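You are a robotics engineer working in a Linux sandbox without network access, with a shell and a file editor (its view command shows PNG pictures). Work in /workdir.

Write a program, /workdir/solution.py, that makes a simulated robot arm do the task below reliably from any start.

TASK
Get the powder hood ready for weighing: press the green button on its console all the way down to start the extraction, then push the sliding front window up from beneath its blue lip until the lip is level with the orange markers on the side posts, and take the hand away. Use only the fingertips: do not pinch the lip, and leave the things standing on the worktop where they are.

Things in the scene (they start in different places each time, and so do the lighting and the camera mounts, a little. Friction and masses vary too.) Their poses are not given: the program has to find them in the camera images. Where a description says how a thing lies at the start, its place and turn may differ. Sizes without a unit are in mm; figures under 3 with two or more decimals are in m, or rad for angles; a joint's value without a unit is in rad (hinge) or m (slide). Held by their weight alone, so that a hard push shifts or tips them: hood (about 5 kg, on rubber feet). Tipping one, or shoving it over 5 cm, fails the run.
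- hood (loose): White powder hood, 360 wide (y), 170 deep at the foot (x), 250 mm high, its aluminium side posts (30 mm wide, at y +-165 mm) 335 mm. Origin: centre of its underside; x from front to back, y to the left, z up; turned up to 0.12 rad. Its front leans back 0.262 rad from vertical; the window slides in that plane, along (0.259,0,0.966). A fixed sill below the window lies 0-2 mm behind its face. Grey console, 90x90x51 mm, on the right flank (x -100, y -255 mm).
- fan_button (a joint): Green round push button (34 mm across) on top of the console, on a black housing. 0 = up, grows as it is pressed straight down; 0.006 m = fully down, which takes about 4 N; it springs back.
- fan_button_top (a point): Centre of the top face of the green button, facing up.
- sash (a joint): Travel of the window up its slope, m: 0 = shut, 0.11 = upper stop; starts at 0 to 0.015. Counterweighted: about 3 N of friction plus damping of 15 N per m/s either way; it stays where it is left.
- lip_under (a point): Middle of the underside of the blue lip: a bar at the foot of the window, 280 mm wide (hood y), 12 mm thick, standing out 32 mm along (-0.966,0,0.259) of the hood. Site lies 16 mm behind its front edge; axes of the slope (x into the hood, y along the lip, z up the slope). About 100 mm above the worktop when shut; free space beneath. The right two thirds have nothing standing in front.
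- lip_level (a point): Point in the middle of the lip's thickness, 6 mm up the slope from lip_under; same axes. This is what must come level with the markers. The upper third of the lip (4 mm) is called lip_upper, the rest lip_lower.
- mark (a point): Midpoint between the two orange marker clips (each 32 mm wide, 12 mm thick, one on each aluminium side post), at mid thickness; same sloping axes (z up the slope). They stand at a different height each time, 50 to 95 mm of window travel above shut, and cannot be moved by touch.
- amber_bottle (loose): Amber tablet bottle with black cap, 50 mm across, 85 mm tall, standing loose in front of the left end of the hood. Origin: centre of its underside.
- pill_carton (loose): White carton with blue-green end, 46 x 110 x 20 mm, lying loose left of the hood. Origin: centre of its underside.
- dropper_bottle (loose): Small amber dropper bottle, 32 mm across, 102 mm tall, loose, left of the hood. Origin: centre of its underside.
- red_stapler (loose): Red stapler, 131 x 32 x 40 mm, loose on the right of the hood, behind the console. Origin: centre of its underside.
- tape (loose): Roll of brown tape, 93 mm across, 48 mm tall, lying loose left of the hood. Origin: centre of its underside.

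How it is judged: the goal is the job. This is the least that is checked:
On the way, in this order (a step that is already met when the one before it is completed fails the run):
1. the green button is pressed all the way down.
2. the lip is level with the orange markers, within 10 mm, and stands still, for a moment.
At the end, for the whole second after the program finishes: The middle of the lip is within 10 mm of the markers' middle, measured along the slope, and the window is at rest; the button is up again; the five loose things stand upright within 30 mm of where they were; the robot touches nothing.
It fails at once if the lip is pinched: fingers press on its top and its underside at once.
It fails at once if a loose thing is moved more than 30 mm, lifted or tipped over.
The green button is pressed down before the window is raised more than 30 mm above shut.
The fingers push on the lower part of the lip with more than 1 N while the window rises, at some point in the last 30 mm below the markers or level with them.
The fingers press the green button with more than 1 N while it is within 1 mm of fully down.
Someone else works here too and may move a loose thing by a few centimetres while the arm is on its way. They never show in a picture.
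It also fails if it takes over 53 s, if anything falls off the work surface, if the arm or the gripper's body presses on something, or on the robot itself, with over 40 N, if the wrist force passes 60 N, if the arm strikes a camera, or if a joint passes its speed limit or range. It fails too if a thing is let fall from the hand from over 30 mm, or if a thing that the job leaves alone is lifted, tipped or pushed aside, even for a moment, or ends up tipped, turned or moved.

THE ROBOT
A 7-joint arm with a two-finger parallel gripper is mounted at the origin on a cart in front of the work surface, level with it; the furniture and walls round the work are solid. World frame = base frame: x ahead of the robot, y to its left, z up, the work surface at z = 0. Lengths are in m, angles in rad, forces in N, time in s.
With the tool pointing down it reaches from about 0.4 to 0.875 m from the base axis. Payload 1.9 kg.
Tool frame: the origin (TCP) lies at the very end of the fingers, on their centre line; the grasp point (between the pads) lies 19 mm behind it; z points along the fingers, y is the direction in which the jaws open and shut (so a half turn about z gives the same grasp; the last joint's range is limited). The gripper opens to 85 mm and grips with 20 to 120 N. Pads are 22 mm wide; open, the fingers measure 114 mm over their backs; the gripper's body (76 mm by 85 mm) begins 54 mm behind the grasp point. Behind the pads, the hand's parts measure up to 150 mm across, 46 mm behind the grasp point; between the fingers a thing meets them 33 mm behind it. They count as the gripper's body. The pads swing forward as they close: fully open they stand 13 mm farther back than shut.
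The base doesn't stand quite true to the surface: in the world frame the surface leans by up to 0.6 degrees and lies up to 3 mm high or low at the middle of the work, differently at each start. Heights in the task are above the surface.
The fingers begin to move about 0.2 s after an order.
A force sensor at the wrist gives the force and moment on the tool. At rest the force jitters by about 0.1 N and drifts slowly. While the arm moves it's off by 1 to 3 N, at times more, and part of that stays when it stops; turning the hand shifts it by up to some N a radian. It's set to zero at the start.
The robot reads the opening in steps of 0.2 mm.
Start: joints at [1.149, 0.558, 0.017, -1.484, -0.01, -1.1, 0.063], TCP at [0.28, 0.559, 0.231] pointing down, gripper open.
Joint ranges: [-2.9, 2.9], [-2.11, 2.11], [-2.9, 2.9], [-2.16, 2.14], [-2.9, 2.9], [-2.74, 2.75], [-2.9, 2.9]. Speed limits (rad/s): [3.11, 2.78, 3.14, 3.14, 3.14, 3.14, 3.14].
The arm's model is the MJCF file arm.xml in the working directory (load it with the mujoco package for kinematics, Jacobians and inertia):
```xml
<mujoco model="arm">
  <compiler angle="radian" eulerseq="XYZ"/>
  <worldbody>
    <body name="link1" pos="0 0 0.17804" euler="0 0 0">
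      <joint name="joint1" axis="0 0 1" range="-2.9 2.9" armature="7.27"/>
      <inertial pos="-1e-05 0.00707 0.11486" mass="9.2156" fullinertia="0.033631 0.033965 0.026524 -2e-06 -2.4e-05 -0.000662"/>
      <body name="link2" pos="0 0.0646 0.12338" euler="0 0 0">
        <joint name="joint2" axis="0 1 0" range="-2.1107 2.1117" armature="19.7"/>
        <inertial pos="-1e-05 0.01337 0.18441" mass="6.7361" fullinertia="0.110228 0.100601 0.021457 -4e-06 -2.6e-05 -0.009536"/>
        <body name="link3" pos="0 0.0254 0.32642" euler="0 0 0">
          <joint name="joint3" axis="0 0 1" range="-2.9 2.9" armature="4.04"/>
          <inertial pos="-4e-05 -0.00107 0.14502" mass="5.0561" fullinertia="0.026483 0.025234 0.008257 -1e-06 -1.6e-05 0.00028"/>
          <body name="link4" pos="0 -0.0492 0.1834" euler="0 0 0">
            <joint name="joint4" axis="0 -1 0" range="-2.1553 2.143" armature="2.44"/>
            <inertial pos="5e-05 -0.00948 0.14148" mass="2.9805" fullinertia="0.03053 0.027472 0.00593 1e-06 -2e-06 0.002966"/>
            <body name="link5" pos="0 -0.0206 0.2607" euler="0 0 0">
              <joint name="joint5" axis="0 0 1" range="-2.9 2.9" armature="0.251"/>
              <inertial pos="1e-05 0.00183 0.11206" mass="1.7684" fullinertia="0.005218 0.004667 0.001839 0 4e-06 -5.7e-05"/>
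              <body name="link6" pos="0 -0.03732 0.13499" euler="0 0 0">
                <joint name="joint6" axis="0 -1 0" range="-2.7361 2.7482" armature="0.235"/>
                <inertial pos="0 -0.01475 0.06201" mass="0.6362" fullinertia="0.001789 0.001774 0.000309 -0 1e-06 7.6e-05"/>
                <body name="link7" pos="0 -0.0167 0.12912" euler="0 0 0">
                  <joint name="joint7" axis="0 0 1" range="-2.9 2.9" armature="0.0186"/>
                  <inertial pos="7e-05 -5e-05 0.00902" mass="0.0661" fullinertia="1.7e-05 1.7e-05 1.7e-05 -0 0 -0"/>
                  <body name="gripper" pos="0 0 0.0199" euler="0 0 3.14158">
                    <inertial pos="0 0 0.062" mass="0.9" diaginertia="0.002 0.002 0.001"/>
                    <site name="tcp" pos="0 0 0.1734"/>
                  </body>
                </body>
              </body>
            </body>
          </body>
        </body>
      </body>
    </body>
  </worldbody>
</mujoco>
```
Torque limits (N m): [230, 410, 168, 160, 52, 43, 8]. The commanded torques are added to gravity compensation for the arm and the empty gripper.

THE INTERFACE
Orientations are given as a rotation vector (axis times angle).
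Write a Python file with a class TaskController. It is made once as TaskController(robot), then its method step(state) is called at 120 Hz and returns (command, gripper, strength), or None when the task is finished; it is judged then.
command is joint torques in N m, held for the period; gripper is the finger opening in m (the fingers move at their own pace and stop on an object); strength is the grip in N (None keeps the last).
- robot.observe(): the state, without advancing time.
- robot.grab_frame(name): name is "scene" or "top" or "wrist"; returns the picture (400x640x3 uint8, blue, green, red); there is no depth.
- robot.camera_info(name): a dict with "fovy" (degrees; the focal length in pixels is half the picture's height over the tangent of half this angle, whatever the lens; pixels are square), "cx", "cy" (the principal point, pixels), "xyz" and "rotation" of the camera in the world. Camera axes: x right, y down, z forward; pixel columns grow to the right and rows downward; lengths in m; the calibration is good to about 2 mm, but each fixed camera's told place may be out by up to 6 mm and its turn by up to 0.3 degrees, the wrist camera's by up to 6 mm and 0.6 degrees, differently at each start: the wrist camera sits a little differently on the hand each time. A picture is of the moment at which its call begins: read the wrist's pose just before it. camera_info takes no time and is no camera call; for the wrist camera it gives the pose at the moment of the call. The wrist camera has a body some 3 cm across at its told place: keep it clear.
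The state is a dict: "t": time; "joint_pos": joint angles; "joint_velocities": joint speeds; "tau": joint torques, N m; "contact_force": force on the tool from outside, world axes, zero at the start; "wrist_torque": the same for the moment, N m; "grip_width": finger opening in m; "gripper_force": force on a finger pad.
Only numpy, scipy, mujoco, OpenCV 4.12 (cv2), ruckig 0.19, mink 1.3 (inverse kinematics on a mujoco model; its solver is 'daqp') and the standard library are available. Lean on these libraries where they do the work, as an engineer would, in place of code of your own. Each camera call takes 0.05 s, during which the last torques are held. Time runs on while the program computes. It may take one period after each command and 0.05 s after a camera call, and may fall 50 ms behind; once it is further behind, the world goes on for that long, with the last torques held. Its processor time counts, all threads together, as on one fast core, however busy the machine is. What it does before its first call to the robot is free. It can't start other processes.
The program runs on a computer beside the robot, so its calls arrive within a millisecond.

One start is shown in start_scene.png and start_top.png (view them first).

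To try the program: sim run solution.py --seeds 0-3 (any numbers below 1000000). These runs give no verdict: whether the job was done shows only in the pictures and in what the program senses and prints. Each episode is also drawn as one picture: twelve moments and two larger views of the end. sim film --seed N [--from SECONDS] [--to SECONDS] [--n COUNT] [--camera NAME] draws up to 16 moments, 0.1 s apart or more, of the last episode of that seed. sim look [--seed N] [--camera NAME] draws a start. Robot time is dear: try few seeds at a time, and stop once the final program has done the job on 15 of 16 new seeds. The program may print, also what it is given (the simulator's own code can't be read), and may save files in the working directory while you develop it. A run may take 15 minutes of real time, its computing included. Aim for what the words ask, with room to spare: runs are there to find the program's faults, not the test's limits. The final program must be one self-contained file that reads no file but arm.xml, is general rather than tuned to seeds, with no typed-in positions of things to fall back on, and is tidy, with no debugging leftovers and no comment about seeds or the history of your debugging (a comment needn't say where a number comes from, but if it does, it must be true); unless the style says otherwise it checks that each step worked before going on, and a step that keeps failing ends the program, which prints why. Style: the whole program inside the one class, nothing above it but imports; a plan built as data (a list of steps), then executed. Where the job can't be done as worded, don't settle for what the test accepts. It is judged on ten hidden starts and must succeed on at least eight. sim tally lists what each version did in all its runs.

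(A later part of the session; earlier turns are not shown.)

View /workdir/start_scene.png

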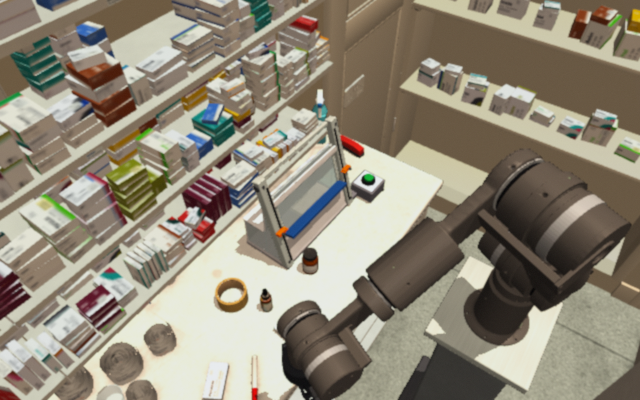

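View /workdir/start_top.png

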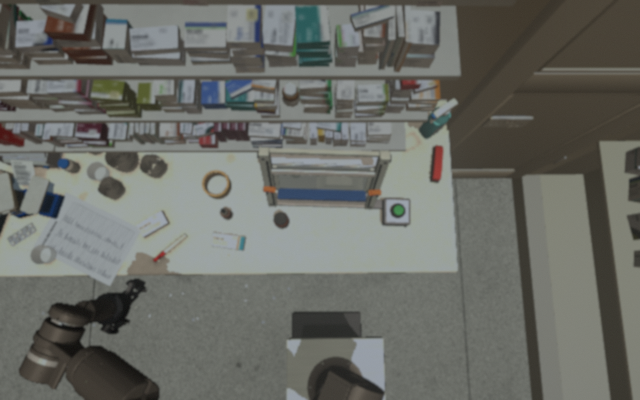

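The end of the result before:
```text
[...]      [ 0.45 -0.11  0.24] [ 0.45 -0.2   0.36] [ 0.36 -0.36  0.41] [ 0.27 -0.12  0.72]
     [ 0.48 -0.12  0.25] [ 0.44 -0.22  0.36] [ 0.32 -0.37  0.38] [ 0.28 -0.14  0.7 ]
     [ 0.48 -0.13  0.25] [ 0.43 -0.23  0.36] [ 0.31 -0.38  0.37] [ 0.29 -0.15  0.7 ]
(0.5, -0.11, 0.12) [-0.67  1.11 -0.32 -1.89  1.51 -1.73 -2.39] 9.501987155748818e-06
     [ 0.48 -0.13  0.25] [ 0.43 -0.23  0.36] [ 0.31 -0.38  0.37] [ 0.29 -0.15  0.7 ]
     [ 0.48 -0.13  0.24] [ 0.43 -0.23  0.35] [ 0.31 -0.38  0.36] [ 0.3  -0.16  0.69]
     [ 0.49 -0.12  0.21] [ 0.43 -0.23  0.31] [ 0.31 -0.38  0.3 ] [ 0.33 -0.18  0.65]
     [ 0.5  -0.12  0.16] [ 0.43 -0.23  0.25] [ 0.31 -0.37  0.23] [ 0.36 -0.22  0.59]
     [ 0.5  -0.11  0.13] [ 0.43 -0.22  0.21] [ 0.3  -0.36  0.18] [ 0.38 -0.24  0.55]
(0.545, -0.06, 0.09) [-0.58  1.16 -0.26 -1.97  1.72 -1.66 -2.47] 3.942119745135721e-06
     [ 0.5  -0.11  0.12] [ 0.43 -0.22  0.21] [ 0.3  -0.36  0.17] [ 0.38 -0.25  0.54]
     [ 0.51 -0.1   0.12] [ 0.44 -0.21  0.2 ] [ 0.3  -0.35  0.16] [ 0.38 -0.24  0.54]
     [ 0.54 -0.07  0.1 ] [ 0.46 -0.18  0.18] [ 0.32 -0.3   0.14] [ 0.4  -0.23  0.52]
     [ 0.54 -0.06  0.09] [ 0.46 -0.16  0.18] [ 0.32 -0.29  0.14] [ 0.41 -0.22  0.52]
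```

```bash
cd /workdir; sim run ex.py --seeds 0; cat > v.py <<'E'
import pickle,cv2,numpy as np,sys
np.set_printoptions(precision=4,suppress=True,linewidth=150)
V,L=pickle.load(open(sys.argv[1],'rb'))[:2];L=np.array(L)
I=[v[2] for v in V][2:]
while len(I)%3:I.append(0*I[0])
cv2.imwrite('m.png',np.vstack([np.hstack(I[k:k+3]) for k in range(0,len(I),3)]))
for r in L[::30]: print('%.2f'%r[0],((r[1:8]-r[8:15])*1e3).round(1),r[29:36].round(1),r[36:39].round(1),r[39])
E
python v.py d/e3.pkl
```

View /workdir/m.png

```text
seed 0: ran (18.04 s)
  peaks (forces smoothed over 0.04 s; joint_speed as a share of its limit): {'wrist_N': 1.4, 'joint_speed': 0.52}
  printed:
    [ 0.87  0.2  -0.01 -1.76  0.   -1.18  0.07] 4.5800766690881545e-06 0.0
    [ 0.1   0.16 -0.03 -1.82 -0.01 -0.99  0.08] 1.1649253757617813e-06 0.0
    [-0.47  0.5   0.13 -1.67 -0.07 -0.98 -0.32] 6.482237093526185e-06 0.0
    [-0.41  0.62  0.02 -1.61 -0.01 -0.91  1.18] 3.5826905973669183e-06 0.0004123009999998928
    [-0.5   0.35  0.11 -1.68 -0.04 -1.11 -0.38] 7.698925481352414e-06 0.0
    [-0.62  0.73 -0.41 -1.87  1.31 -1.63 -2.03] 4.116773908121297e-05 0.0004141410000000345
    [-0.67  1.11 -0.32 -1.89  1.51 -1.73 -2.39] 9.501987155748818e-06 0.0
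    [-0.58  1.16 -0.26 -1.97  1.72 -1.66 -2.47] 3.942119745135721e-06 0.0
seed 0 drawn, picture: /workdir/pics/film_4_0.png
1 run
0.05 [ 0. -0.  0. -0. -0. -0.  0.] [-0.8  1.   0.6 -0.2  0.  -0.  -0. ] [-0.1  0.   0.1] 0.08547
0.35 [-1.9 -1.5 -0.4 -3.4  0.1 -1.1  0.1] [-25.9 -53.3  -7.5 -18.1  -0.2  -1.2   0. ] [-0.6  1.  -0.4] 0.07326
0.60 [-1.1 -1.  -1.7 -4.1  2.6 -5.3  1.4] [-29.5 -66.7 -12.6 -20.    0.5  -2.4   0. ] [-0.7  0.8 -0.4] 0.036075
0.85 [-0.8 -0.4 -0.4 -1.3  7.8 -0.9  4. ] [-16.9 -25.   -9.7 -17.9   2.7  -2.1   0.1] [ 0.9 -1.   0.3] 0.000185
1.10 [-0.1  0.2 -0.3  0.6 12.1 -0.1  6.1] [ -8.5   6.1  -8.1 -13.1   5.3  -1.8   0.2] [ 0.6 -1.   0. ] 0.0
1.35 [ 0.5  0.4 -0.1  1.1  1.7 -0.1  6.7] [-11.8 -14.5  -9.4 -13.2   4.2  -1.9   0.3] [ 0.5 -0.4  0.1] 0.0
1.60 [ 0.5  0.4 -0.1  1.1 -0.  -0.1  6.7] [-11.6 -17.  -10.7 -11.5   4.2  -2.    0.4] [ 0.5  0.2 -0.3] 0.0
1.85 [ 0.5  0.4 -0.1  1.1 -0.  -0.1  6.7] [ -8.2  -8.2 -10.1  -9.6   4.3  -1.9   0.4] [ 0.8  0.4 -0.1] 0.0
2.15 [-0.8  0.2 -0.2  0.7 -0.1  1.   6.8] [-26.4  -9.3 -12.7  -9.3   4.   -1.3   0.5] [ 0.1  0.7 -0.5] 0.0
2.40 [-1.  -0.6  0.4 -2.6 -1.3 16.6  7.6] [-32.6 -24.4 -11.5 -15.    3.5   2.6   0.6] [ 0.1  0.3 -0.5] 0.0
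2.65 [-0.9 -0.2  0.3 -0.8 -4.1  6.4  3.4] [-30.5 -25.4 -11.1 -14.6   2.5   2.1   0.6] [1.4 0.1 0.1] 0.0
2.90 [-0.3 -0.   0.2 -0.2 -7.6  1.2 -3.3] [-24.9 -19.5  -9.8 -14.7   0.9   2.1   0.6] [ 2.1 -1.2  0.4] 0.0
3.15 [  0.2   0.1   0.2  -0.1 -10.9   0.   -1. ] [-11.4 -21.7  -9.1 -14.1  -1.2   2.    0.6] [ 2.1 -1.5 -0.2] 0.0
3.40 [  0.9   0.1   0.1  -0.1 -12.9  -0.6   0.4] [ -5.1 -18.9  -9.5 -13.8  -3.6   2.    0.6] [ 1.3 -2.2  0.7] 0.0
3.65 [ 0.9  0.   0.   0.  -8.6 -0.6  0.8] [-11.8 -20.4  -9.6 -14.1  -4.3   2.    0.6] [ 1.4 -1.5  0. ] 0.0
3.90 [ 0.9  0.1  0.   0.1 -0.7 -0.6  0.8] [ -8.9 -20.2  -9.5 -13.9  -4.2   1.8   0.6] [ 1.6 -1.6  0. ] 0.0
4.15 [ 0.9  0.1  0.   0.1 -0.3 -0.6  0.8] [ -4.3 -19.   -9.2 -13.5  -4.3   1.8   0.6] [ 1.3 -1.1  0.3] 0.0
4.45 [-1.3  2.   1.2  1.3 -0.8 -0.5 -2.4] [-27.   44.2  -1.   -7.4  -4.7   2.    0.5] [ 1.7 -0.4  0.5] 0.0
4.70 [ -1.6   1.3   4.2  10.4   1.1  -3.8 -50. ] [-33.9  47.7  12.3  17.   -4.4   2.   -0.6] [ 1.  -1.3  0.8] 0.0
4.95 [ -1.    0.5   1.3   3.    0.8  -1.3 -41.9] [-30.8  36.6  12.   15.1  -4.4   1.9  -0.8] [ 2.3 -0.9  0.4] 0.0
5.20 [-0.1  0.1  0.3  0.5  0.2  1.5 -7.2] [-10.4  10.7  10.8  14.3  -4.2   2.2  -0.7] [ 1.7 -2.6 -1.1] 0.0
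5.45 [ 0.7 -0.2 -0.3 -0.3  0.1 -0.6  3.8] [-5.   5.8 10.5 13.8 -4.2  1.9 -0.6] [ 1.5 -2.  -0.1] 0.0
5.70 [ 0.8 -0.2 -0.5 -0.5  0.1 -0.1  4.8] [-12.1  19.1   9.8  13.8  -4.2   1.9  -0.6] [ 1.5 -1.4 -0.1] 0.0
5.95 [ 0.8 -0.3 -0.5 -0.5  0.1 -0.1  4.8] [-10.3  18.5   8.9  13.2  -4.2   1.9  -0.5] [ 1.7 -1.4 -0.1] 0.0
6.20 [ 0.8 -0.3 -0.5 -0.5  0.1 -0.1  4.8] [-5.8 15.9  8.3 12.2 -4.1  1.8 -0.4] [ 1.7 -1.3  0. ] 0.0
6.50 [ 1.1  0.3 -1.2 -0.1  0.5  0.3 14.7] [ 2.3 27.7  1.4 12.4 -3.9  2.  -0. ] [ 1.6 -1.2  0.2] 0.0
6.75 [ 2.6  0.3 -4.9  0.8  6.1  0.5 62.5] [ 16.   29.2 -12.9  13.7  -2.2   2.    0.9] [ 1.7 -1.6  0.5] 0.0
7.00 [ 0.5  0.1 -1.6  0.4 19.2  0.5 26.1] [ 13.9  30.4 -12.1  14.1   2.5   2.    1. ] [ 1.5 -2.2  0.2] 0.0
7.25 [-0.1  0.1 -0.5  0.3 17.4  0.5  5.8] [ 14.7  28.3 -11.7  14.2   4.5   2.1   1. ] [ 1.  -3.2 -0.5] 0.0
7.50 [-0.1  0.  -0.1 -0.   3.1  0.  -2.9] [ 13.9  16.8 -10.6  14.4   4.3   2.    0.8] [ 0.6 -3.8  0.3] 0.0
7.75 [ -0.1  -0.    0.2  -0.1   0.1  -0.1 -11.9] [ 13.7  17.6 -10.1  13.3   4.3   1.9   0.6] [-0.2 -4.1  0. ] 0.0
8.00 [ -0.1  -0.    0.2  -0.1  -0.2  -0.1 -12.9] [ 13.4  23.6 -10.7  13.6   4.2   2.    0.5] [ 0.2 -4.   0.2] 0.0
8.25 [ -0.1  -0.1   0.2  -0.2  -0.2  -0.1 -12.9] [12.8 21.8 -9.6 13.5  4.2  2.   0.4] [ 0.2 -4.2  0.4] 0.0
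8.50 [ -0.1  -0.1   0.2  -0.1  -0.2  -0.1 -12.9] [12.5 17.  -9.4 13.1  4.2  1.9  0.2] [ 0.4 -4.   0.1] 0.0
8.80 [ -0.8  -2.1   1.   -0.7  -0.5  -1.8 -26.3] [  3.2 -44.2  -4.6  11.5   3.9   1.1  -0.4] [ 0.2 -4.1 -0.6] 0.0
9.05 [ -3.5  -1.5   5.7  -7.8  -3.4 -13.8 -44.1] [-16.3 -38.2  12.6 -15.7   3.5  -2.5  -0.9] [-0.1 -4.9 -0.4] 0.0
9.30 [ -0.8  -0.5   1.8  -4.6  -9.9  -3.5 -19.3] [-16.  -30.5  11.9 -14.4   1.1  -2.1  -1. ] [ 1.  -4.  -0.7] 0.0
9.55 [ -0.   -0.1   0.6  -1.1 -17.6  -1.1  -4.7] [-13.9 -28.   11.6 -14.4  -2.7  -2.2  -1. ] [ 1.8 -2.9 -0.5] 0.0
9.80 [  0.1   0.1   0.3  -0.3 -14.6  -0.4   2.6] [-13.7 -16.2  10.4 -14.1  -4.3  -2.   -0.9] [ 1.8 -1.9  0.4] 0.0
10.05 [ 0.1  0.2 -0.1  0.  -2.2  0.3 11.5] [-12.4 -11.9  10.  -14.1  -4.2  -1.9  -0.6] [ 1.4 -0.9 -0.1] 0.0
10.30 [ 0.1  0.1 -0.2  0.1 -0.1  0.3 13. ] [-13.8 -20.   10.  -13.6  -4.2  -2.   -0.5] [ 1.8 -1.7 -0. ] 0.0
10.55 [ 0.1  0.1 -0.2  0.2  0.1  0.3 12.9] [-13.1 -18.5   9.3 -13.8  -4.2  -1.9  -0.4] [ 1.9 -1.5 -0.2] 0.0
10.80 [ 0.1  0.2 -0.2  0.1  0.1  0.3 12.9] [-12.7 -14.8   9.1 -13.5  -4.2  -1.9  -0.2] [ 1.8 -1.5 -0.3] 0.0
11.10 [ 0.2  2.3 -4.7  0.2 10.  -0.6  3. ] [-19.7  56.9 -20.7 -17.3   0.4  -2.9  -0.4] [ 3.  -1.5  0.6] 0.0
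11.35 [ -0.1   1.1  -4.1   0.3  33.2  -0.5 -29.5] [-15.5  25.9 -16.4 -14.9   6.9  -2.3  -0.9] [ 0.9 -2.2 -0.1] 0.0
11.60 [ -0.1   0.3  -1.2  -0.3  10.5  -0.9 -18. ] [-15.9  26.3 -14.8 -14.9   6.4  -2.3  -1. ] [ 0.8 -1.4  0.1] 0.0
11.85 [-0.   0.1 -0.3 -0.4  2.1 -1.1 -5.8] [-14.2  24.7 -14.7 -14.9   6.4  -2.4  -1. ] [ 0.8 -1.7  1.2] 0.0
12.10 [ 0.   0.1 -0.  -0.5  0.5 -0.9  0.2] [-15.8  29.8 -14.7 -15.    6.4  -2.4  -0.9] [ 0.8 -1.1  0.9] 0.0
12.35 [ 0.1  0.1  0.1 -0.4 -1.6 -0.8  9.4] [-13.8  27.9 -11.2 -14.9   4.9  -2.4  -0.7] [ 1.4 -1.1  1.9] 0.0
12.60 [ 0.1 -0.1  0.9  0.1 -5.9  0.3 14. ] [ -8.7   5.7  -7.6 -11.8   4.   -1.8  -0.5] [ 0.8 -1.5  2.2] 0.0
12.85 [ 0.1 -0.1  1.   0.5 -5.9  1.1 13.2] [-13.7  23.1  -8.7 -13.1   3.4  -2.   -0.4] [ 0.6 -1.6  2.1] 0.0
13.10 [ 0.1 -0.1  1.   0.5 -5.9  1.1 13.2] [-13.2  19.1  -5.9 -12.7   2.3  -1.8  -0.3] [ 0.8 -1.5  1.8] 0.0
13.40 [ 0.   0.1  1.2  0.4 -5.5  0.9 12.5] [-13.5  40.   -0.1 -12.7   1.6  -1.7  -0.1] [ 0.6 -1.5  2.4] 0.0
13.65 [ -0.5   0.3   3.9  -1.2  11.1  -1.2 -25.4] [-17.9  67.5  14.2 -14.5   5.   -2.1  -0.7] [-0.  -1.9  2.4] 0.0
13.90 [ -0.1   0.5   1.1  -0.1   4.6  -0.8 -16.8] [-14.2  37.3  11.9 -13.8   4.8  -2.2  -0.7] [-0.  -2.5  2.6] 0.0
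14.15 [ 0.1  0.   0.2 -0.   0.6 -0.2 -2.1] [-11.6   0.1  10.3 -13.2   4.5  -2.3  -0.7] [ 0.3 -1.2  1.8] 0.0
14.40 [ 0.1 -0.3 -0.2  0.1 -1.4  0.4  5.3] [-12.6   0.    9.4 -12.7   4.2  -2.1  -0.6] [ 0.7 -2.5  1.9] 0.0
14.65 [ 0.2 -0.4 -0.2  0.1 -1.4  0.5  5.8] [-12.2  22.6  10.4 -13.5   4.   -2.1  -0.5] [ 0.3 -2.4  2.4] 0.0
14.90 [ 0.2 -0.4 -0.2  0.1 -1.4  0.5  5.8] [-11.5  15.2   9.8 -13.3   3.8  -2.   -0.4] [ 0.2 -2.4  2.5] 0.0
15.20 [ 0.2 -0.3 -0.1  0.  -1.3  0.6  5.7] [ -5.5  16.3  11.  -14.5   3.9  -1.8  -0.4] [ 0.2 -2.5  2.4] 0.0
15.45 [  2.9   0.4  -0.1  -0.5   4.4  16.6 -13.8] [ 23.2  32.4  14.4 -16.3   5.5   2.9  -0.7] [ 0.5 -2.   3.3] 0.0
15.70 [ 0.7  0.1  0.2 -0.2  2.1  7.4 -4.9] [  6.2  13.8   7.6 -11.8   4.3   2.   -0.6] [ 0.7 -1.5  2.3] 0.0
15.95 [-0.1 -0.  -0.2  0.6 -2.9  0.8  1.9] [ 14.9  22.7  10.7 -13.4   4.2   2.1  -0.6] [ 0.2 -2.   2.4] 0.0
16.20 [-0.2 -0.1 -0.2  0.6 -2.8  0.   2. ] [ 12.2  19.6   9.6 -12.1   3.7   2.1  -0.5] [ 0.2 -2.2  2.3] 0.0
16.50 [-0.2 -0.1 -0.2  0.6 -2.9  0.   2. ] [ 10.8  19.3   9.4 -10.8   3.2   2.1  -0.5] [ 0.1 -2.   2.2] 0.0
```

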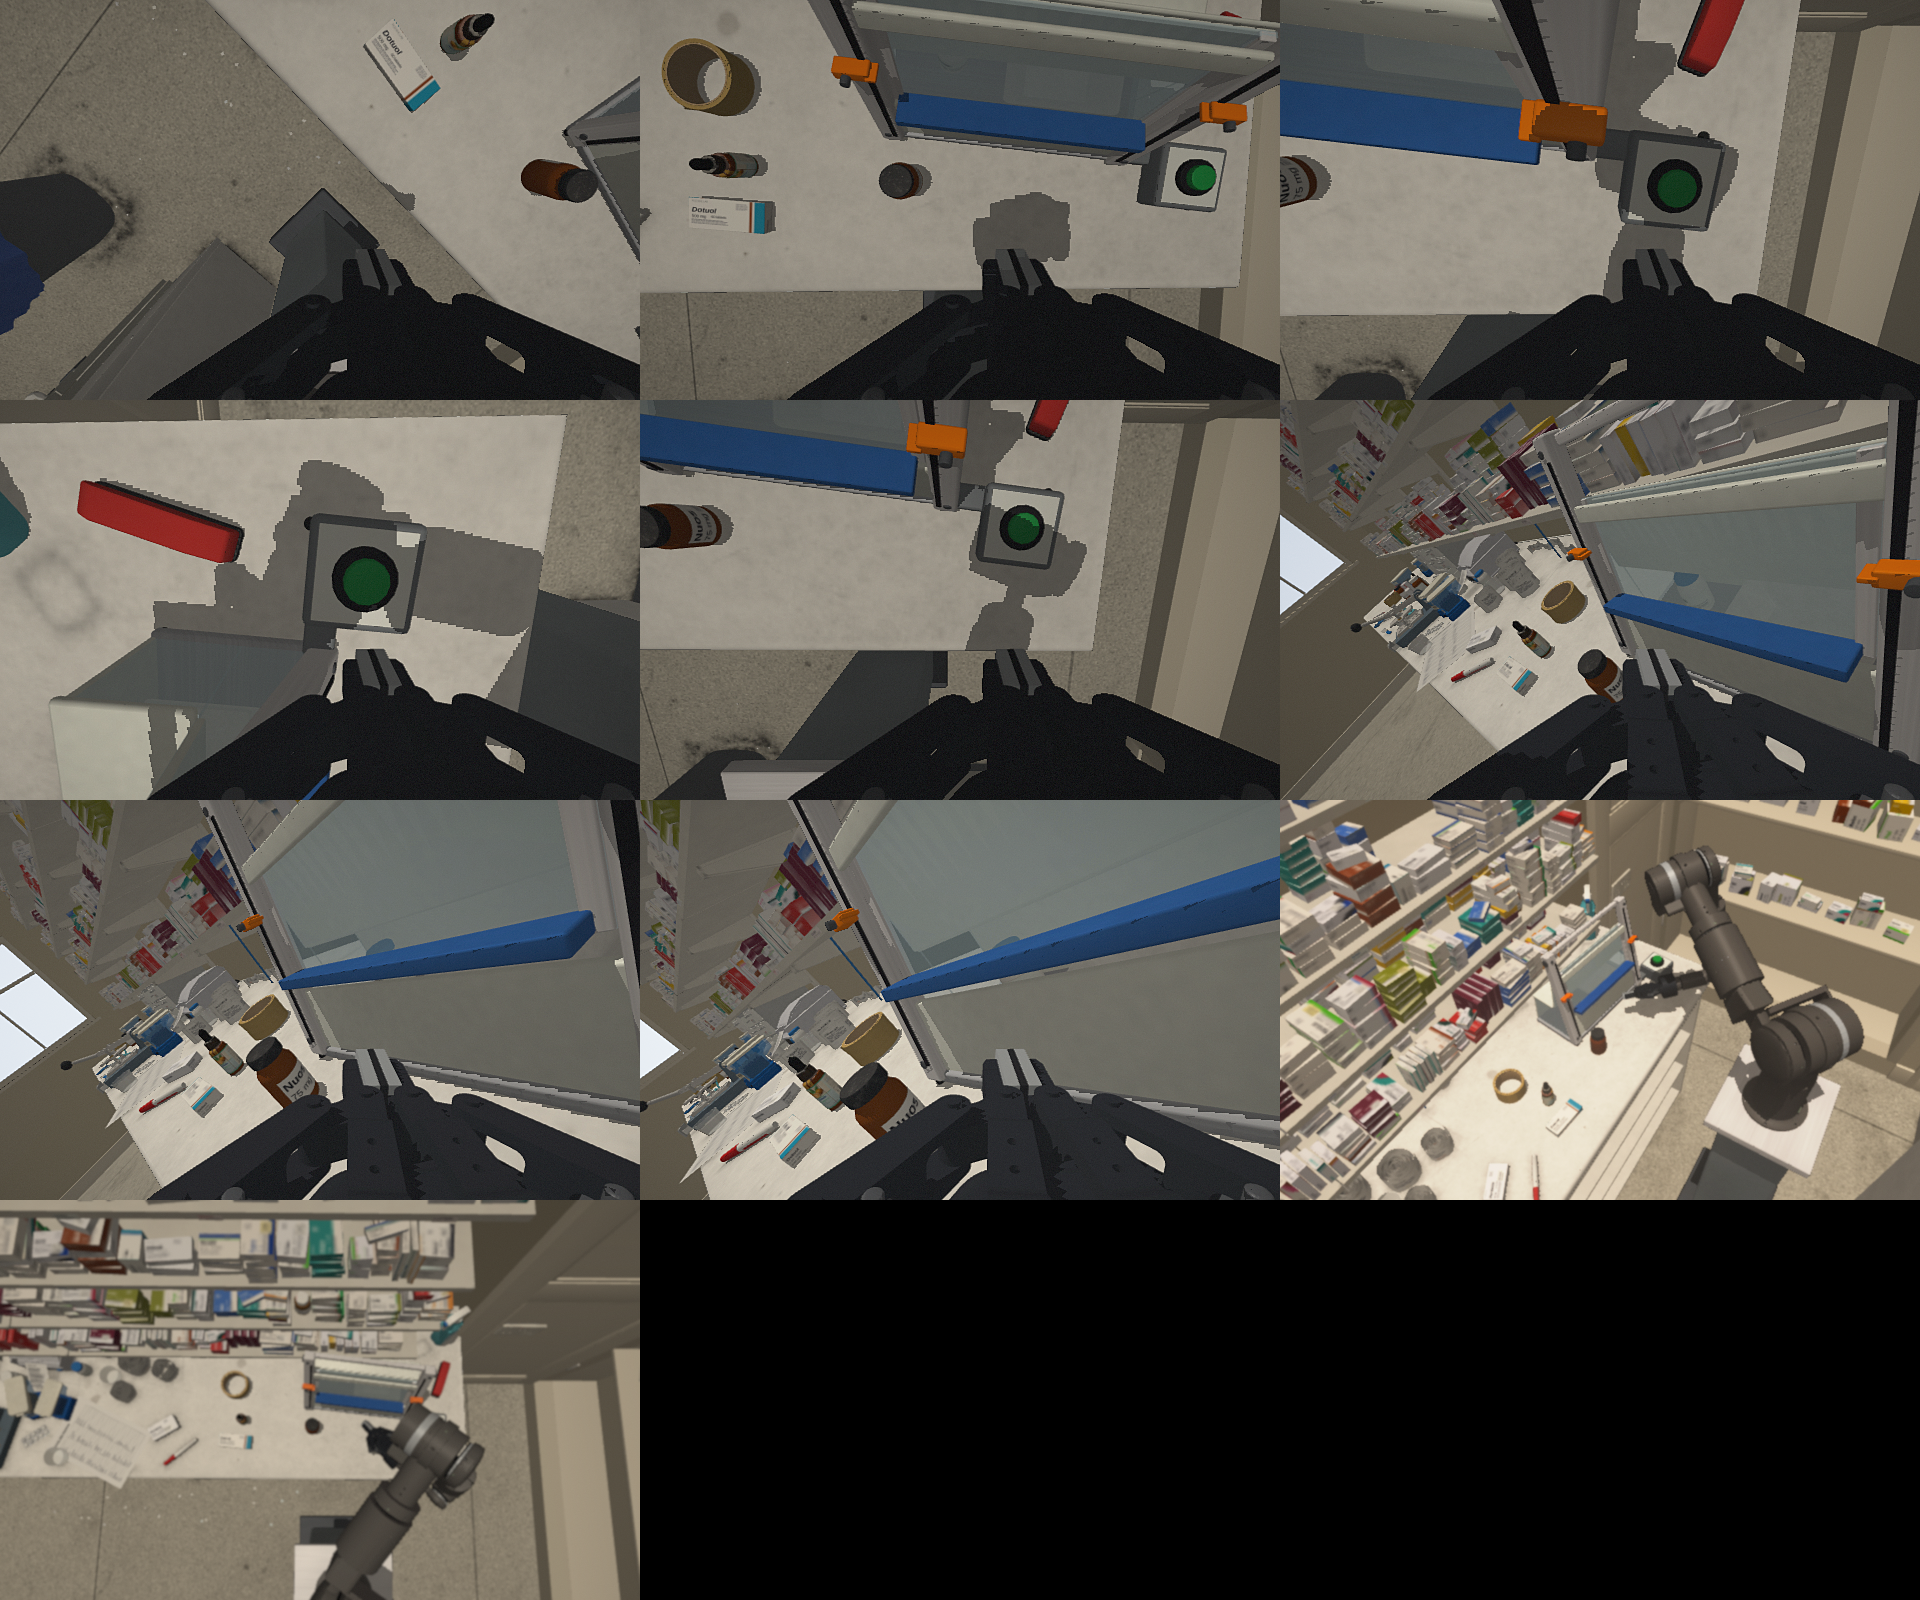

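```bash
cd /workdir; cat > a.py <<'E'
import pickle,cv2,numpy as np,mujoco
np.set_printoptions(precision=2,suppress=True,linewidth=150)
V,L=pickle.load(open('d/e3.pkl','rb'));L=np.array(L)
C=[(3,215,70),(3,583,112),(3,555,177),(4,283,122),(6,297,40),(7,300,155),(7,600,175),(9,206,118),(7,570,262),(8,570,135),(3,270,108),(9,260,190)]
T=[cv2.resize(cv2.getRectSubPix(V[k][2],(100,80),(x+.5,y+.5)),None,fx=4.5,fy=4.5,interpolation=cv2.INTER_NEAREST) for k,x,y in C]
cv2.imwrite('m.png',np.vstack([np.hstack(T[k:k+4]) for k in range(0,12,4)]))
m=mujoco.MjModel.from_xml_path('arm.xml');d=mujoco.MjData(m)
from scipy.signal import savgol_filter
v=savgol_filter(L[:,22:29],21,2,axis=0);a=savgol_filter(L[:,22:29],21,2,deriv=1,delta=1/120,axis=0);tau=savgol_filter(L[:,29:36],21,2,axis=0)
F=[]
for i in range(len(L)):
    d.qpos[:]=L[i,8:15];d.qvel[:]=0;mujoco.mj_forward(m,d);g=d.qfrc_bias.copy();d.qvel[:]=v[i];mujoco.mj_forward(m,d);t=np.zeros(7);mujoco.mj_mulM(m,d,t,a[i]);F.append(tau[i]-t-d.qfrc_bias+g)
F=np.array(F)
for j in range(7):
    k=abs(v[:,j])>.03;A=np.c_[np.sign(v[k,j]),v[k,j],np.ones(k.sum())];c=np.linalg.lstsq(A,F[k,j],rcond=None)[0];print(j,c,np.std(A@c-F[k,j]))
M=np.zeros((7,7))
for j in range(7): mujoco.mj_mulM(m,d,M[j],np.eye(7)[j])
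print(M)
E
python a.py
```

View /workdir/m.png

```text
0 [13.89 14.11 -0.02] 0.4759996961072697
1 [21.65 22.99  0.26] 1.1182804274681135
2 [10.41 11.12  0.01] 0.2762262194240408
3 [13.76  9.67  0.05] 0.30094121266630974
4 [4.26 1.83 0.  ] 0.11093399871647391
5 [ 2.02  0.9  -0.01] 0.05892507075931479
6 [0.57 0.27 0.  ] 0.013810119826153516
[[10.   -0.13  0.68 -0.08 -0.03 -0.02 -0.  ]
 [-0.13 22.65  0.22 -0.2  -0.05  0.11  0.  ]
 [ 0.68  0.22  4.57  0.01  0.   -0.02  0.  ]
 [-0.08 -0.2   0.01  3.01  0.09  0.01 -0.  ]
 [-0.03 -0.05  0.    0.09  0.3   0.   -0.  ]
 [-0.02  0.11 -0.02  0.01  0.    0.28 -0.  ]
 [-0.    0.    0.   -0.   -0.   -0.    0.02]]
```

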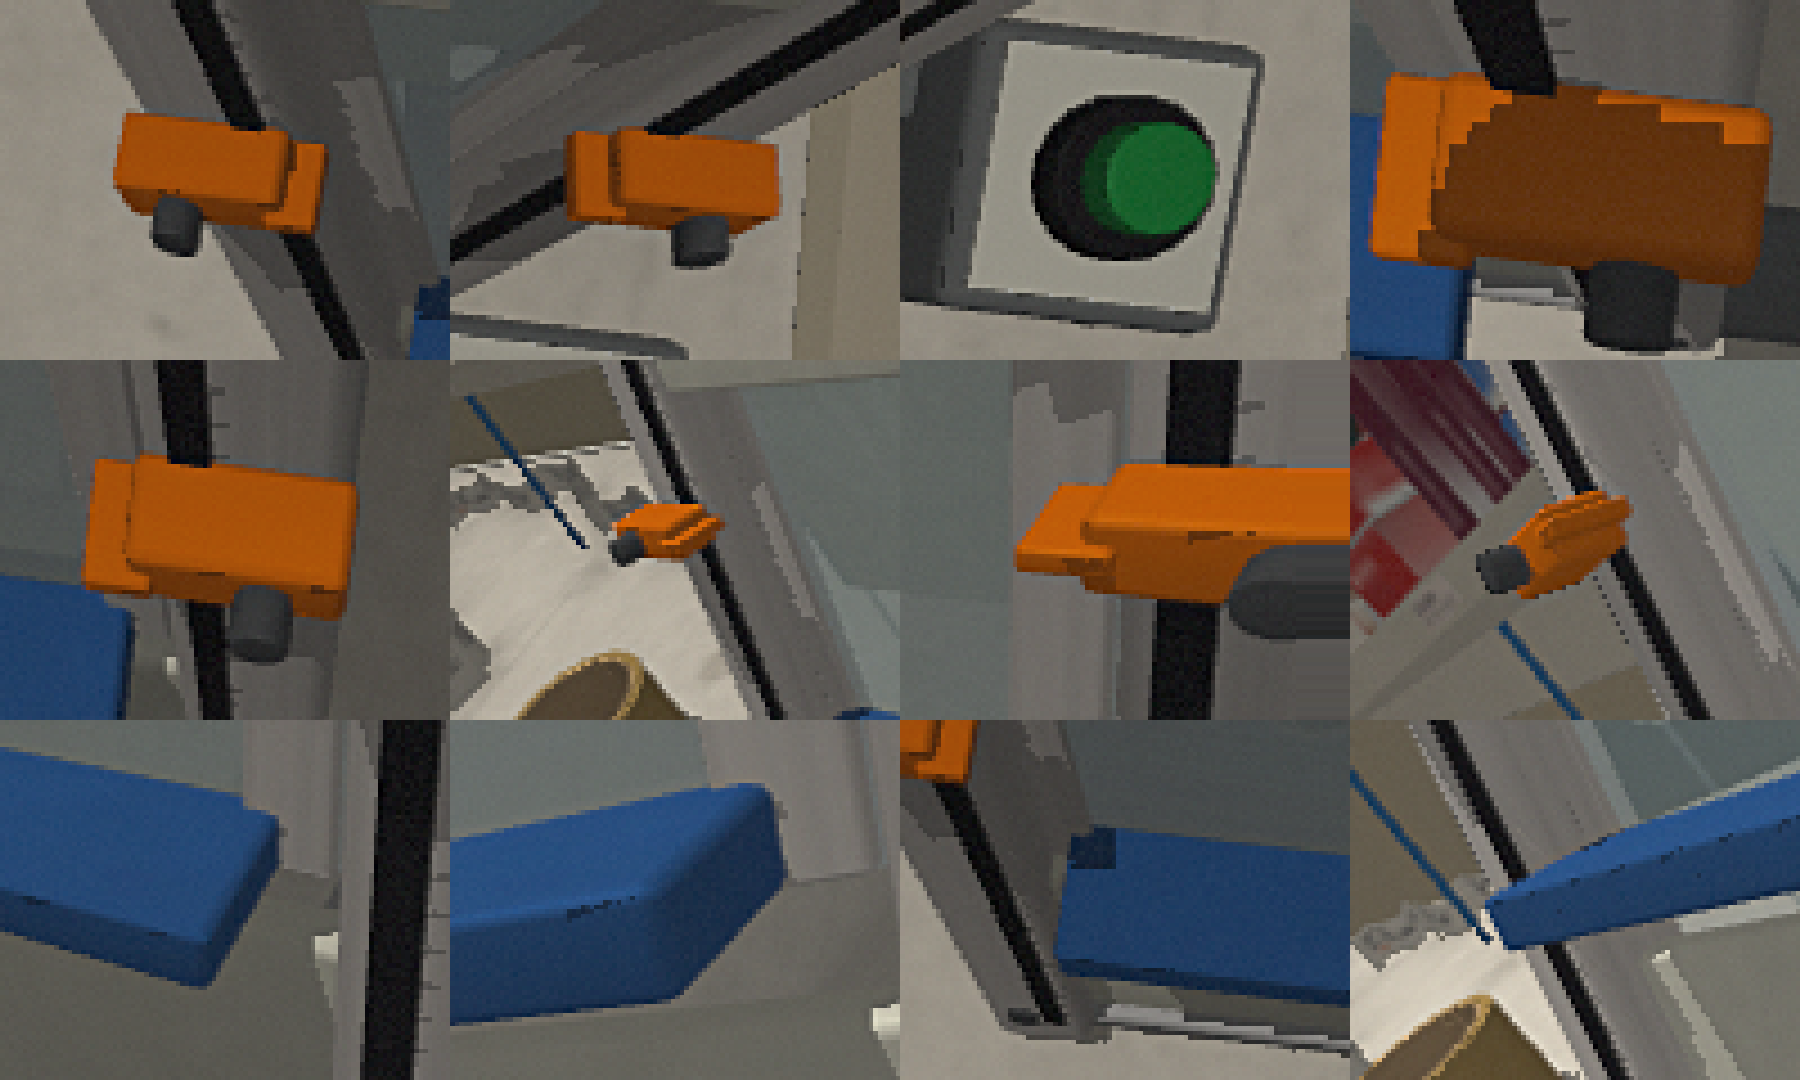

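```bash
cd /workdir; cat > fit.py <<'E'
import pickle,cv2,numpy as np,itertools,sys
from scipy.optimize import least_squares
from scipy.spatial.transform import Rotation as R
np.set_printoptions(precision=4,suppress=True,linewidth=150)
V=pickle.load(open('d/e3.pkl','rb'))[0][:10]
COL=dict(lip=((100,110,35),(118,255,255)),L=((7,170,70),(19,255,255)),R=((7,170,70),(19,255,255)),btn=((52,110,35),(80,255,255)))
A=np.arange(16)*np.pi/8;N=np.c_[np.cos(A),np.sin(A)]
S=R.from_euler('y',.262).as_matrix()
def box(*r):return np.array(list(itertools.product(*r)))
def model(p,g):
    x0,bt,bb,c0,c1,tab,tt,by=g[:8]
    sl=lambda P:P@S.T+[x0,0,0]
    clip=np.vstack([box((c0,c1),(.149,.181),(-.006,.006)),box((c0,c1),(tab,),(-tt,tt))])+[0,0,p[6]]
    ring=.017*N+[-.1,by]
    D=dict(lip=sl(box((-.032,0),(-.14,.14),(p[7]-.006,p[7]+.006))),L=sl(clip),R=sl(clip*[1,-1,1]),btn=np.vstack([np.c_[ring,np.full(16,z)] for z in(bt,bb)]))
    M=R.from_euler('xyz',p[3:6]).as_matrix()
    return {k:v@M.T+p[:3] for k,v in D.items()}
names=['scene','top','wrist']
def proj(v,P,e,k):
    c=v[1];f=200/np.tan(np.radians(c['fovy'])/2)
    X=((P-c['xyz'])@R.from_rotvec(c['rotation']).as_matrix()-e[:3])@R.from_rotvec(e[3:]).as_matrix()
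    u=X[:,:2]/np.maximum(X[:,2:],.01);r2=np.minimum((u**2).sum(1,keepdims=True),2)
    return u*(1+k[0]*r2)*f+[c['cx']+k[2],c['cy']+k[2]],f/max(X[:,2].mean(),.05)
p=np.array([.665,-.06,0,0,0,-.115,.195,.11]);g=np.array([-.085,.07,.06,-.03,-.015,.141,.002,-.255]);E=np.zeros((3,6));K=np.zeros((3,3))
def observe(margin):
    obs=[];W=model(p,g)
    for i,v in enumerate(V):
        h=cv2.cvtColor(v[2],cv2.COLOR_BGR2HSV);ci=names.index(v[0])
        for n,P in W.items():
            uv,sc=proj(v,P,E[ci],K[ci]);roi=np.zeros((400,640),np.uint8)
            hull=cv2.convexHull((uv[:,None]+N*margin*sc).reshape(-1,2).clip(-5000,5000).astype(np.int32));cv2.fillConvexPoly(roi,hull,255)
            mk=cv2.morphologyEx(cv2.inRange(h,*COL[n])&roi,cv2.MORPH_OPEN,np.ones((3,3),np.uint8))
            cs=cv2.findContours(mk,cv2.RETR_EXTERNAL,cv2.CHAIN_APPROX_NONE)[0]
            if not cs:continue
            c=max(cs,key=cv2.contourArea)[:,0]
            if len(c)<12:continue
            inner=cv2.erode(roi,np.ones((7,7),np.uint8),borderValue=0)
            s=c@N.T;ex=c[s.argmax(0)];ok=inner[ex[:,1],ex[:,0]]>0
            obs.append((i,n,ok,s.max(0)+.5))
    return obs
def res(x,obs,det=False):
    p,g,E,K=x[:8],x[8:16],x[16:34].reshape(3,6),x[34:].reshape(3,3);W=model(p,g);r=[]
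    for i,n,ok,s in obs:
        ci=names.index(V[i][0]);uv,sc=proj(V[i],W[n],E[ci],K[ci]);r.append((((uv@N.T).max(0)+K[ci,1]-s)/(0.7+sc*.0004))[ok])
        if det:print(i,V[i][0],n,(r[-1]*(0.7+sc*.0004)).round(1))
    return np.concatenate(r+[(E/[.003,.003,.003,.005,.005,.005]).ravel(),p[2:5]/[.002,.005,.005],K[:,2]/.3])
for margin in(.03,.015,.012):
    obs=observe(margin);x=least_squares(res,np.r_[p,g,E.ravel(),K.ravel()],args=(obs,),loss='soft_l1',x_scale='jac').x
    p,g,E,K=x[:8],x[8:16],x[16:34].reshape(3,6),x[34:].reshape(3,3);print(p,g,E,K,sep='\n')
res(x,obs,True)
E
python fit.py
```

```text
[ 0.6697 -0.0528 -0.      0.0056  0.0015 -0.1173  0.1996  0.1214]
[-0.0836  0.0728  0.0582 -0.0279 -0.0129  0.1438  0.0023 -0.2562]
[[-0.0007 -0.0003 -0.0006  0.0024 -0.0048  0.0001]
 [-0.0006  0.0008 -0.0014 -0.0016 -0.0008 -0.0022]
 [-0.0043 -0.0058  0.0015  0.0024  0.0054  0.0062]]
[[-0.1048 -0.7677  0.0426]
 [-0.063  -0.8444 -0.0051]
 [-0.0091 -0.8718 -0.4234]]
[ 0.6697 -0.0528 -0.      0.0056  0.0015 -0.1173  0.1996  0.1214]
[-0.0836  0.0728  0.0582 -0.0279 -0.0129  0.1438  0.0023 -0.2562]
[[-0.0007 -0.0003 -0.0006  0.0024 -0.0048  0.0001]
 [-0.0006  0.0008 -0.0014 -0.0016 -0.0008 -0.0022]
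 [-0.0043 -0.0058  0.0015  0.0024  0.0054  0.0062]]
[[-0.1048 -0.7677  0.0426]
 [-0.063  -0.8444 -0.0051]
 [-0.0091 -0.8718 -0.4234]]
[ 0.6698 -0.0528 -0.      0.0056  0.0015 -0.1173  0.1996  0.1214]
[-0.0837  0.0728  0.0583 -0.0278 -0.0129  0.1438  0.0023 -0.2561]
[[-0.0006 -0.0001 -0.0004  0.0026 -0.0046 -0.    ]
 [-0.0008  0.0003 -0.0001 -0.0021 -0.0011 -0.0002]
 [-0.0043 -0.0057  0.0015  0.0025  0.0053  0.0062]]
[[-0.0365 -0.8283  0.0429]
 [-0.1601 -0.9174 -0.0074]
 [-0.0094 -0.8729 -0.4121]]
0 scene lip [ 0.3  0.2  1.  -0.2  0.7  1.2  2.2  1.  -0.6  0.3  0.7 -0.1  0.1  0. ]
0 scene L [-0.2  0.1 -0.8 -0.4 -0.7 -0.  -0.1 -0.4 -0.4  0.1 -0.5  0.1 -0. ]
0 scene R [ 0.5  0.7 -0.5 -0.9 -0.3  0.1  0.5  0.1 -0.4 -0.1 -0.1 -0.5 -0.2 -0.1]
0 scene btn [-0.7 -0.5  0.1 -0.1  0.3 -0.   0.3 -0.1 -0.3 -0.4 -0.1  0.3  0.6  0.1  0.3 -0.3]
1 top lip [-0.1 -0.4  0.  -0.2 -0.5  0.3  0.3  0.  -0.5 -0.2  0.5  0.2 -0.3 -0.   0.7  1. ]
1 top L [ 0.8  0.3  0.2 -0.2 -0.4  0.3  1.   0.8  0.2  0.   0.3  0.2 -0.  -0.3  0.5  0.8]
1 top R [-0.4 -0.4 -0.1  0.4  0.6 -0.6 -0.1  0.3  0.4  0.3  0.3  0.1 -0.  -0.   0.1 -0.1]
1 top btn [-0.8 -0.7 -0.7 -0.7 -0.1 -0.5  0.  -0.4 -0.9 -1.4]
3 wrist lip [ 1.   0.9  0.6 -0.1 -0.3 -0.7  0.1 -0.6 -0.3  0.2  0.6  0.6 -1.6 -1.3  0.6  1. ]
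3 wrist L [ 0.4 -0.7 -1.2 -1.8 -0.7 -0.1 -0.3 -0.1 -0.3 -0.1  0.3  0.3 -0.  -0.1 -0.5 -0.6]
3 wrist R [-0.1  0.  -0.2 -0.6  0.6 -1.  -1.5 -0.7  0.4 -0.  -0.7 -0.9 -0.5 -0.4 -0.1  0.1]
3 wrist btn [-0.1 -0.4 -0.4 -0.9 -0.2 -0.1  0.5  1.   2.3  1.1  0.2 -0.4 -0.7 -0.6 -0.5 -0.3]
4 wrist lip [ 2.5 -0.1  1.   0.7  0.   0.2  8.2 10.9]
4 wrist R [-3.  -1.7 -0.1  0.6  1.  -3.5 -1.5  0.6  2.4  1.9  1.  -0.3 -0.5 -1.3 -1.5 -1.8]
4 wrist btn [ 0.8  0.8  1.1  0.8 -0.  -0.6 -1.3 -1.7 -0.5 -1.  -0.4 -0.7 -0.5 -0.7  0.2  0.3]
5 wrist lip [ 0.3 66.7 41.5 32.2 17.7  5.1  4.3  2.6]
5 wrist btn [-0.2 -0.2  0.6  0.6  1.7  0.8  0.2  0.   0.2  0.1  0.2 -0.7 -1.1 -1.8 -2.3 -1.5]
6 wrist lip [-0.2 -0.4  0.3  0.3  0.  -1.4 -0.4 -0.9]
6 wrist R [-1.6 -1.3 -0.4 -0.1 -0.  -2.5 -1.8 -0.9  0.1  0.5  0.4  0.1  0.7 -0.3 -0.2 -0.9]
6 wrist btn [ 1.  -0.1 -0.2  0.1 -0.4 -1.2 -1.4 -1.4 -0.9 -1.3 -1.3 -1.1 -0.3 -0.7 -0.1 -0.3]
7 wrist lip [-0.9 -0.7  0.3  0.5  0.3 -1.1 -0.5 -1.2  0.3  0.3  0.1 -0.   0.2 -0.7  0.5  0.3]
7 wrist L [ 1.   0.7  0.2 -0.1  0.1  0.3  1.5  0.2  0.9  0.5 -0.1 -0.4  0.1  0.2  0.4  0.1]
7 wrist R [21.6  5.2  0.1 -1.3 -1.  -0.7  0.1  0.6  1.   0.4]
8 wrist lip [-0.8 -0.3  0.3  0.  -0.7 -0.6 -0.6 -0.9  0.2  0.4  0.2 -0.4  0.4  1.   0.6 -0.9]
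8 wrist L [ 0.8  1.   0.2 -0.6  2.   2.7  2.8  2.7  3.5  2.  -0.1 -1.2  0.   0.5  0.  -0.3]
9 wrist lip [-0.4 -0.2 -0.1 -0.2  1.4  1.1  0.4 -0.6]
9 wrist L [ 0.7  1.2  0.4 -0.3  0.4  0.1 -0.3  0.2  3.3  1.4 -0.6 -0.8  0.4  0.9  0.3 -0.3]
```

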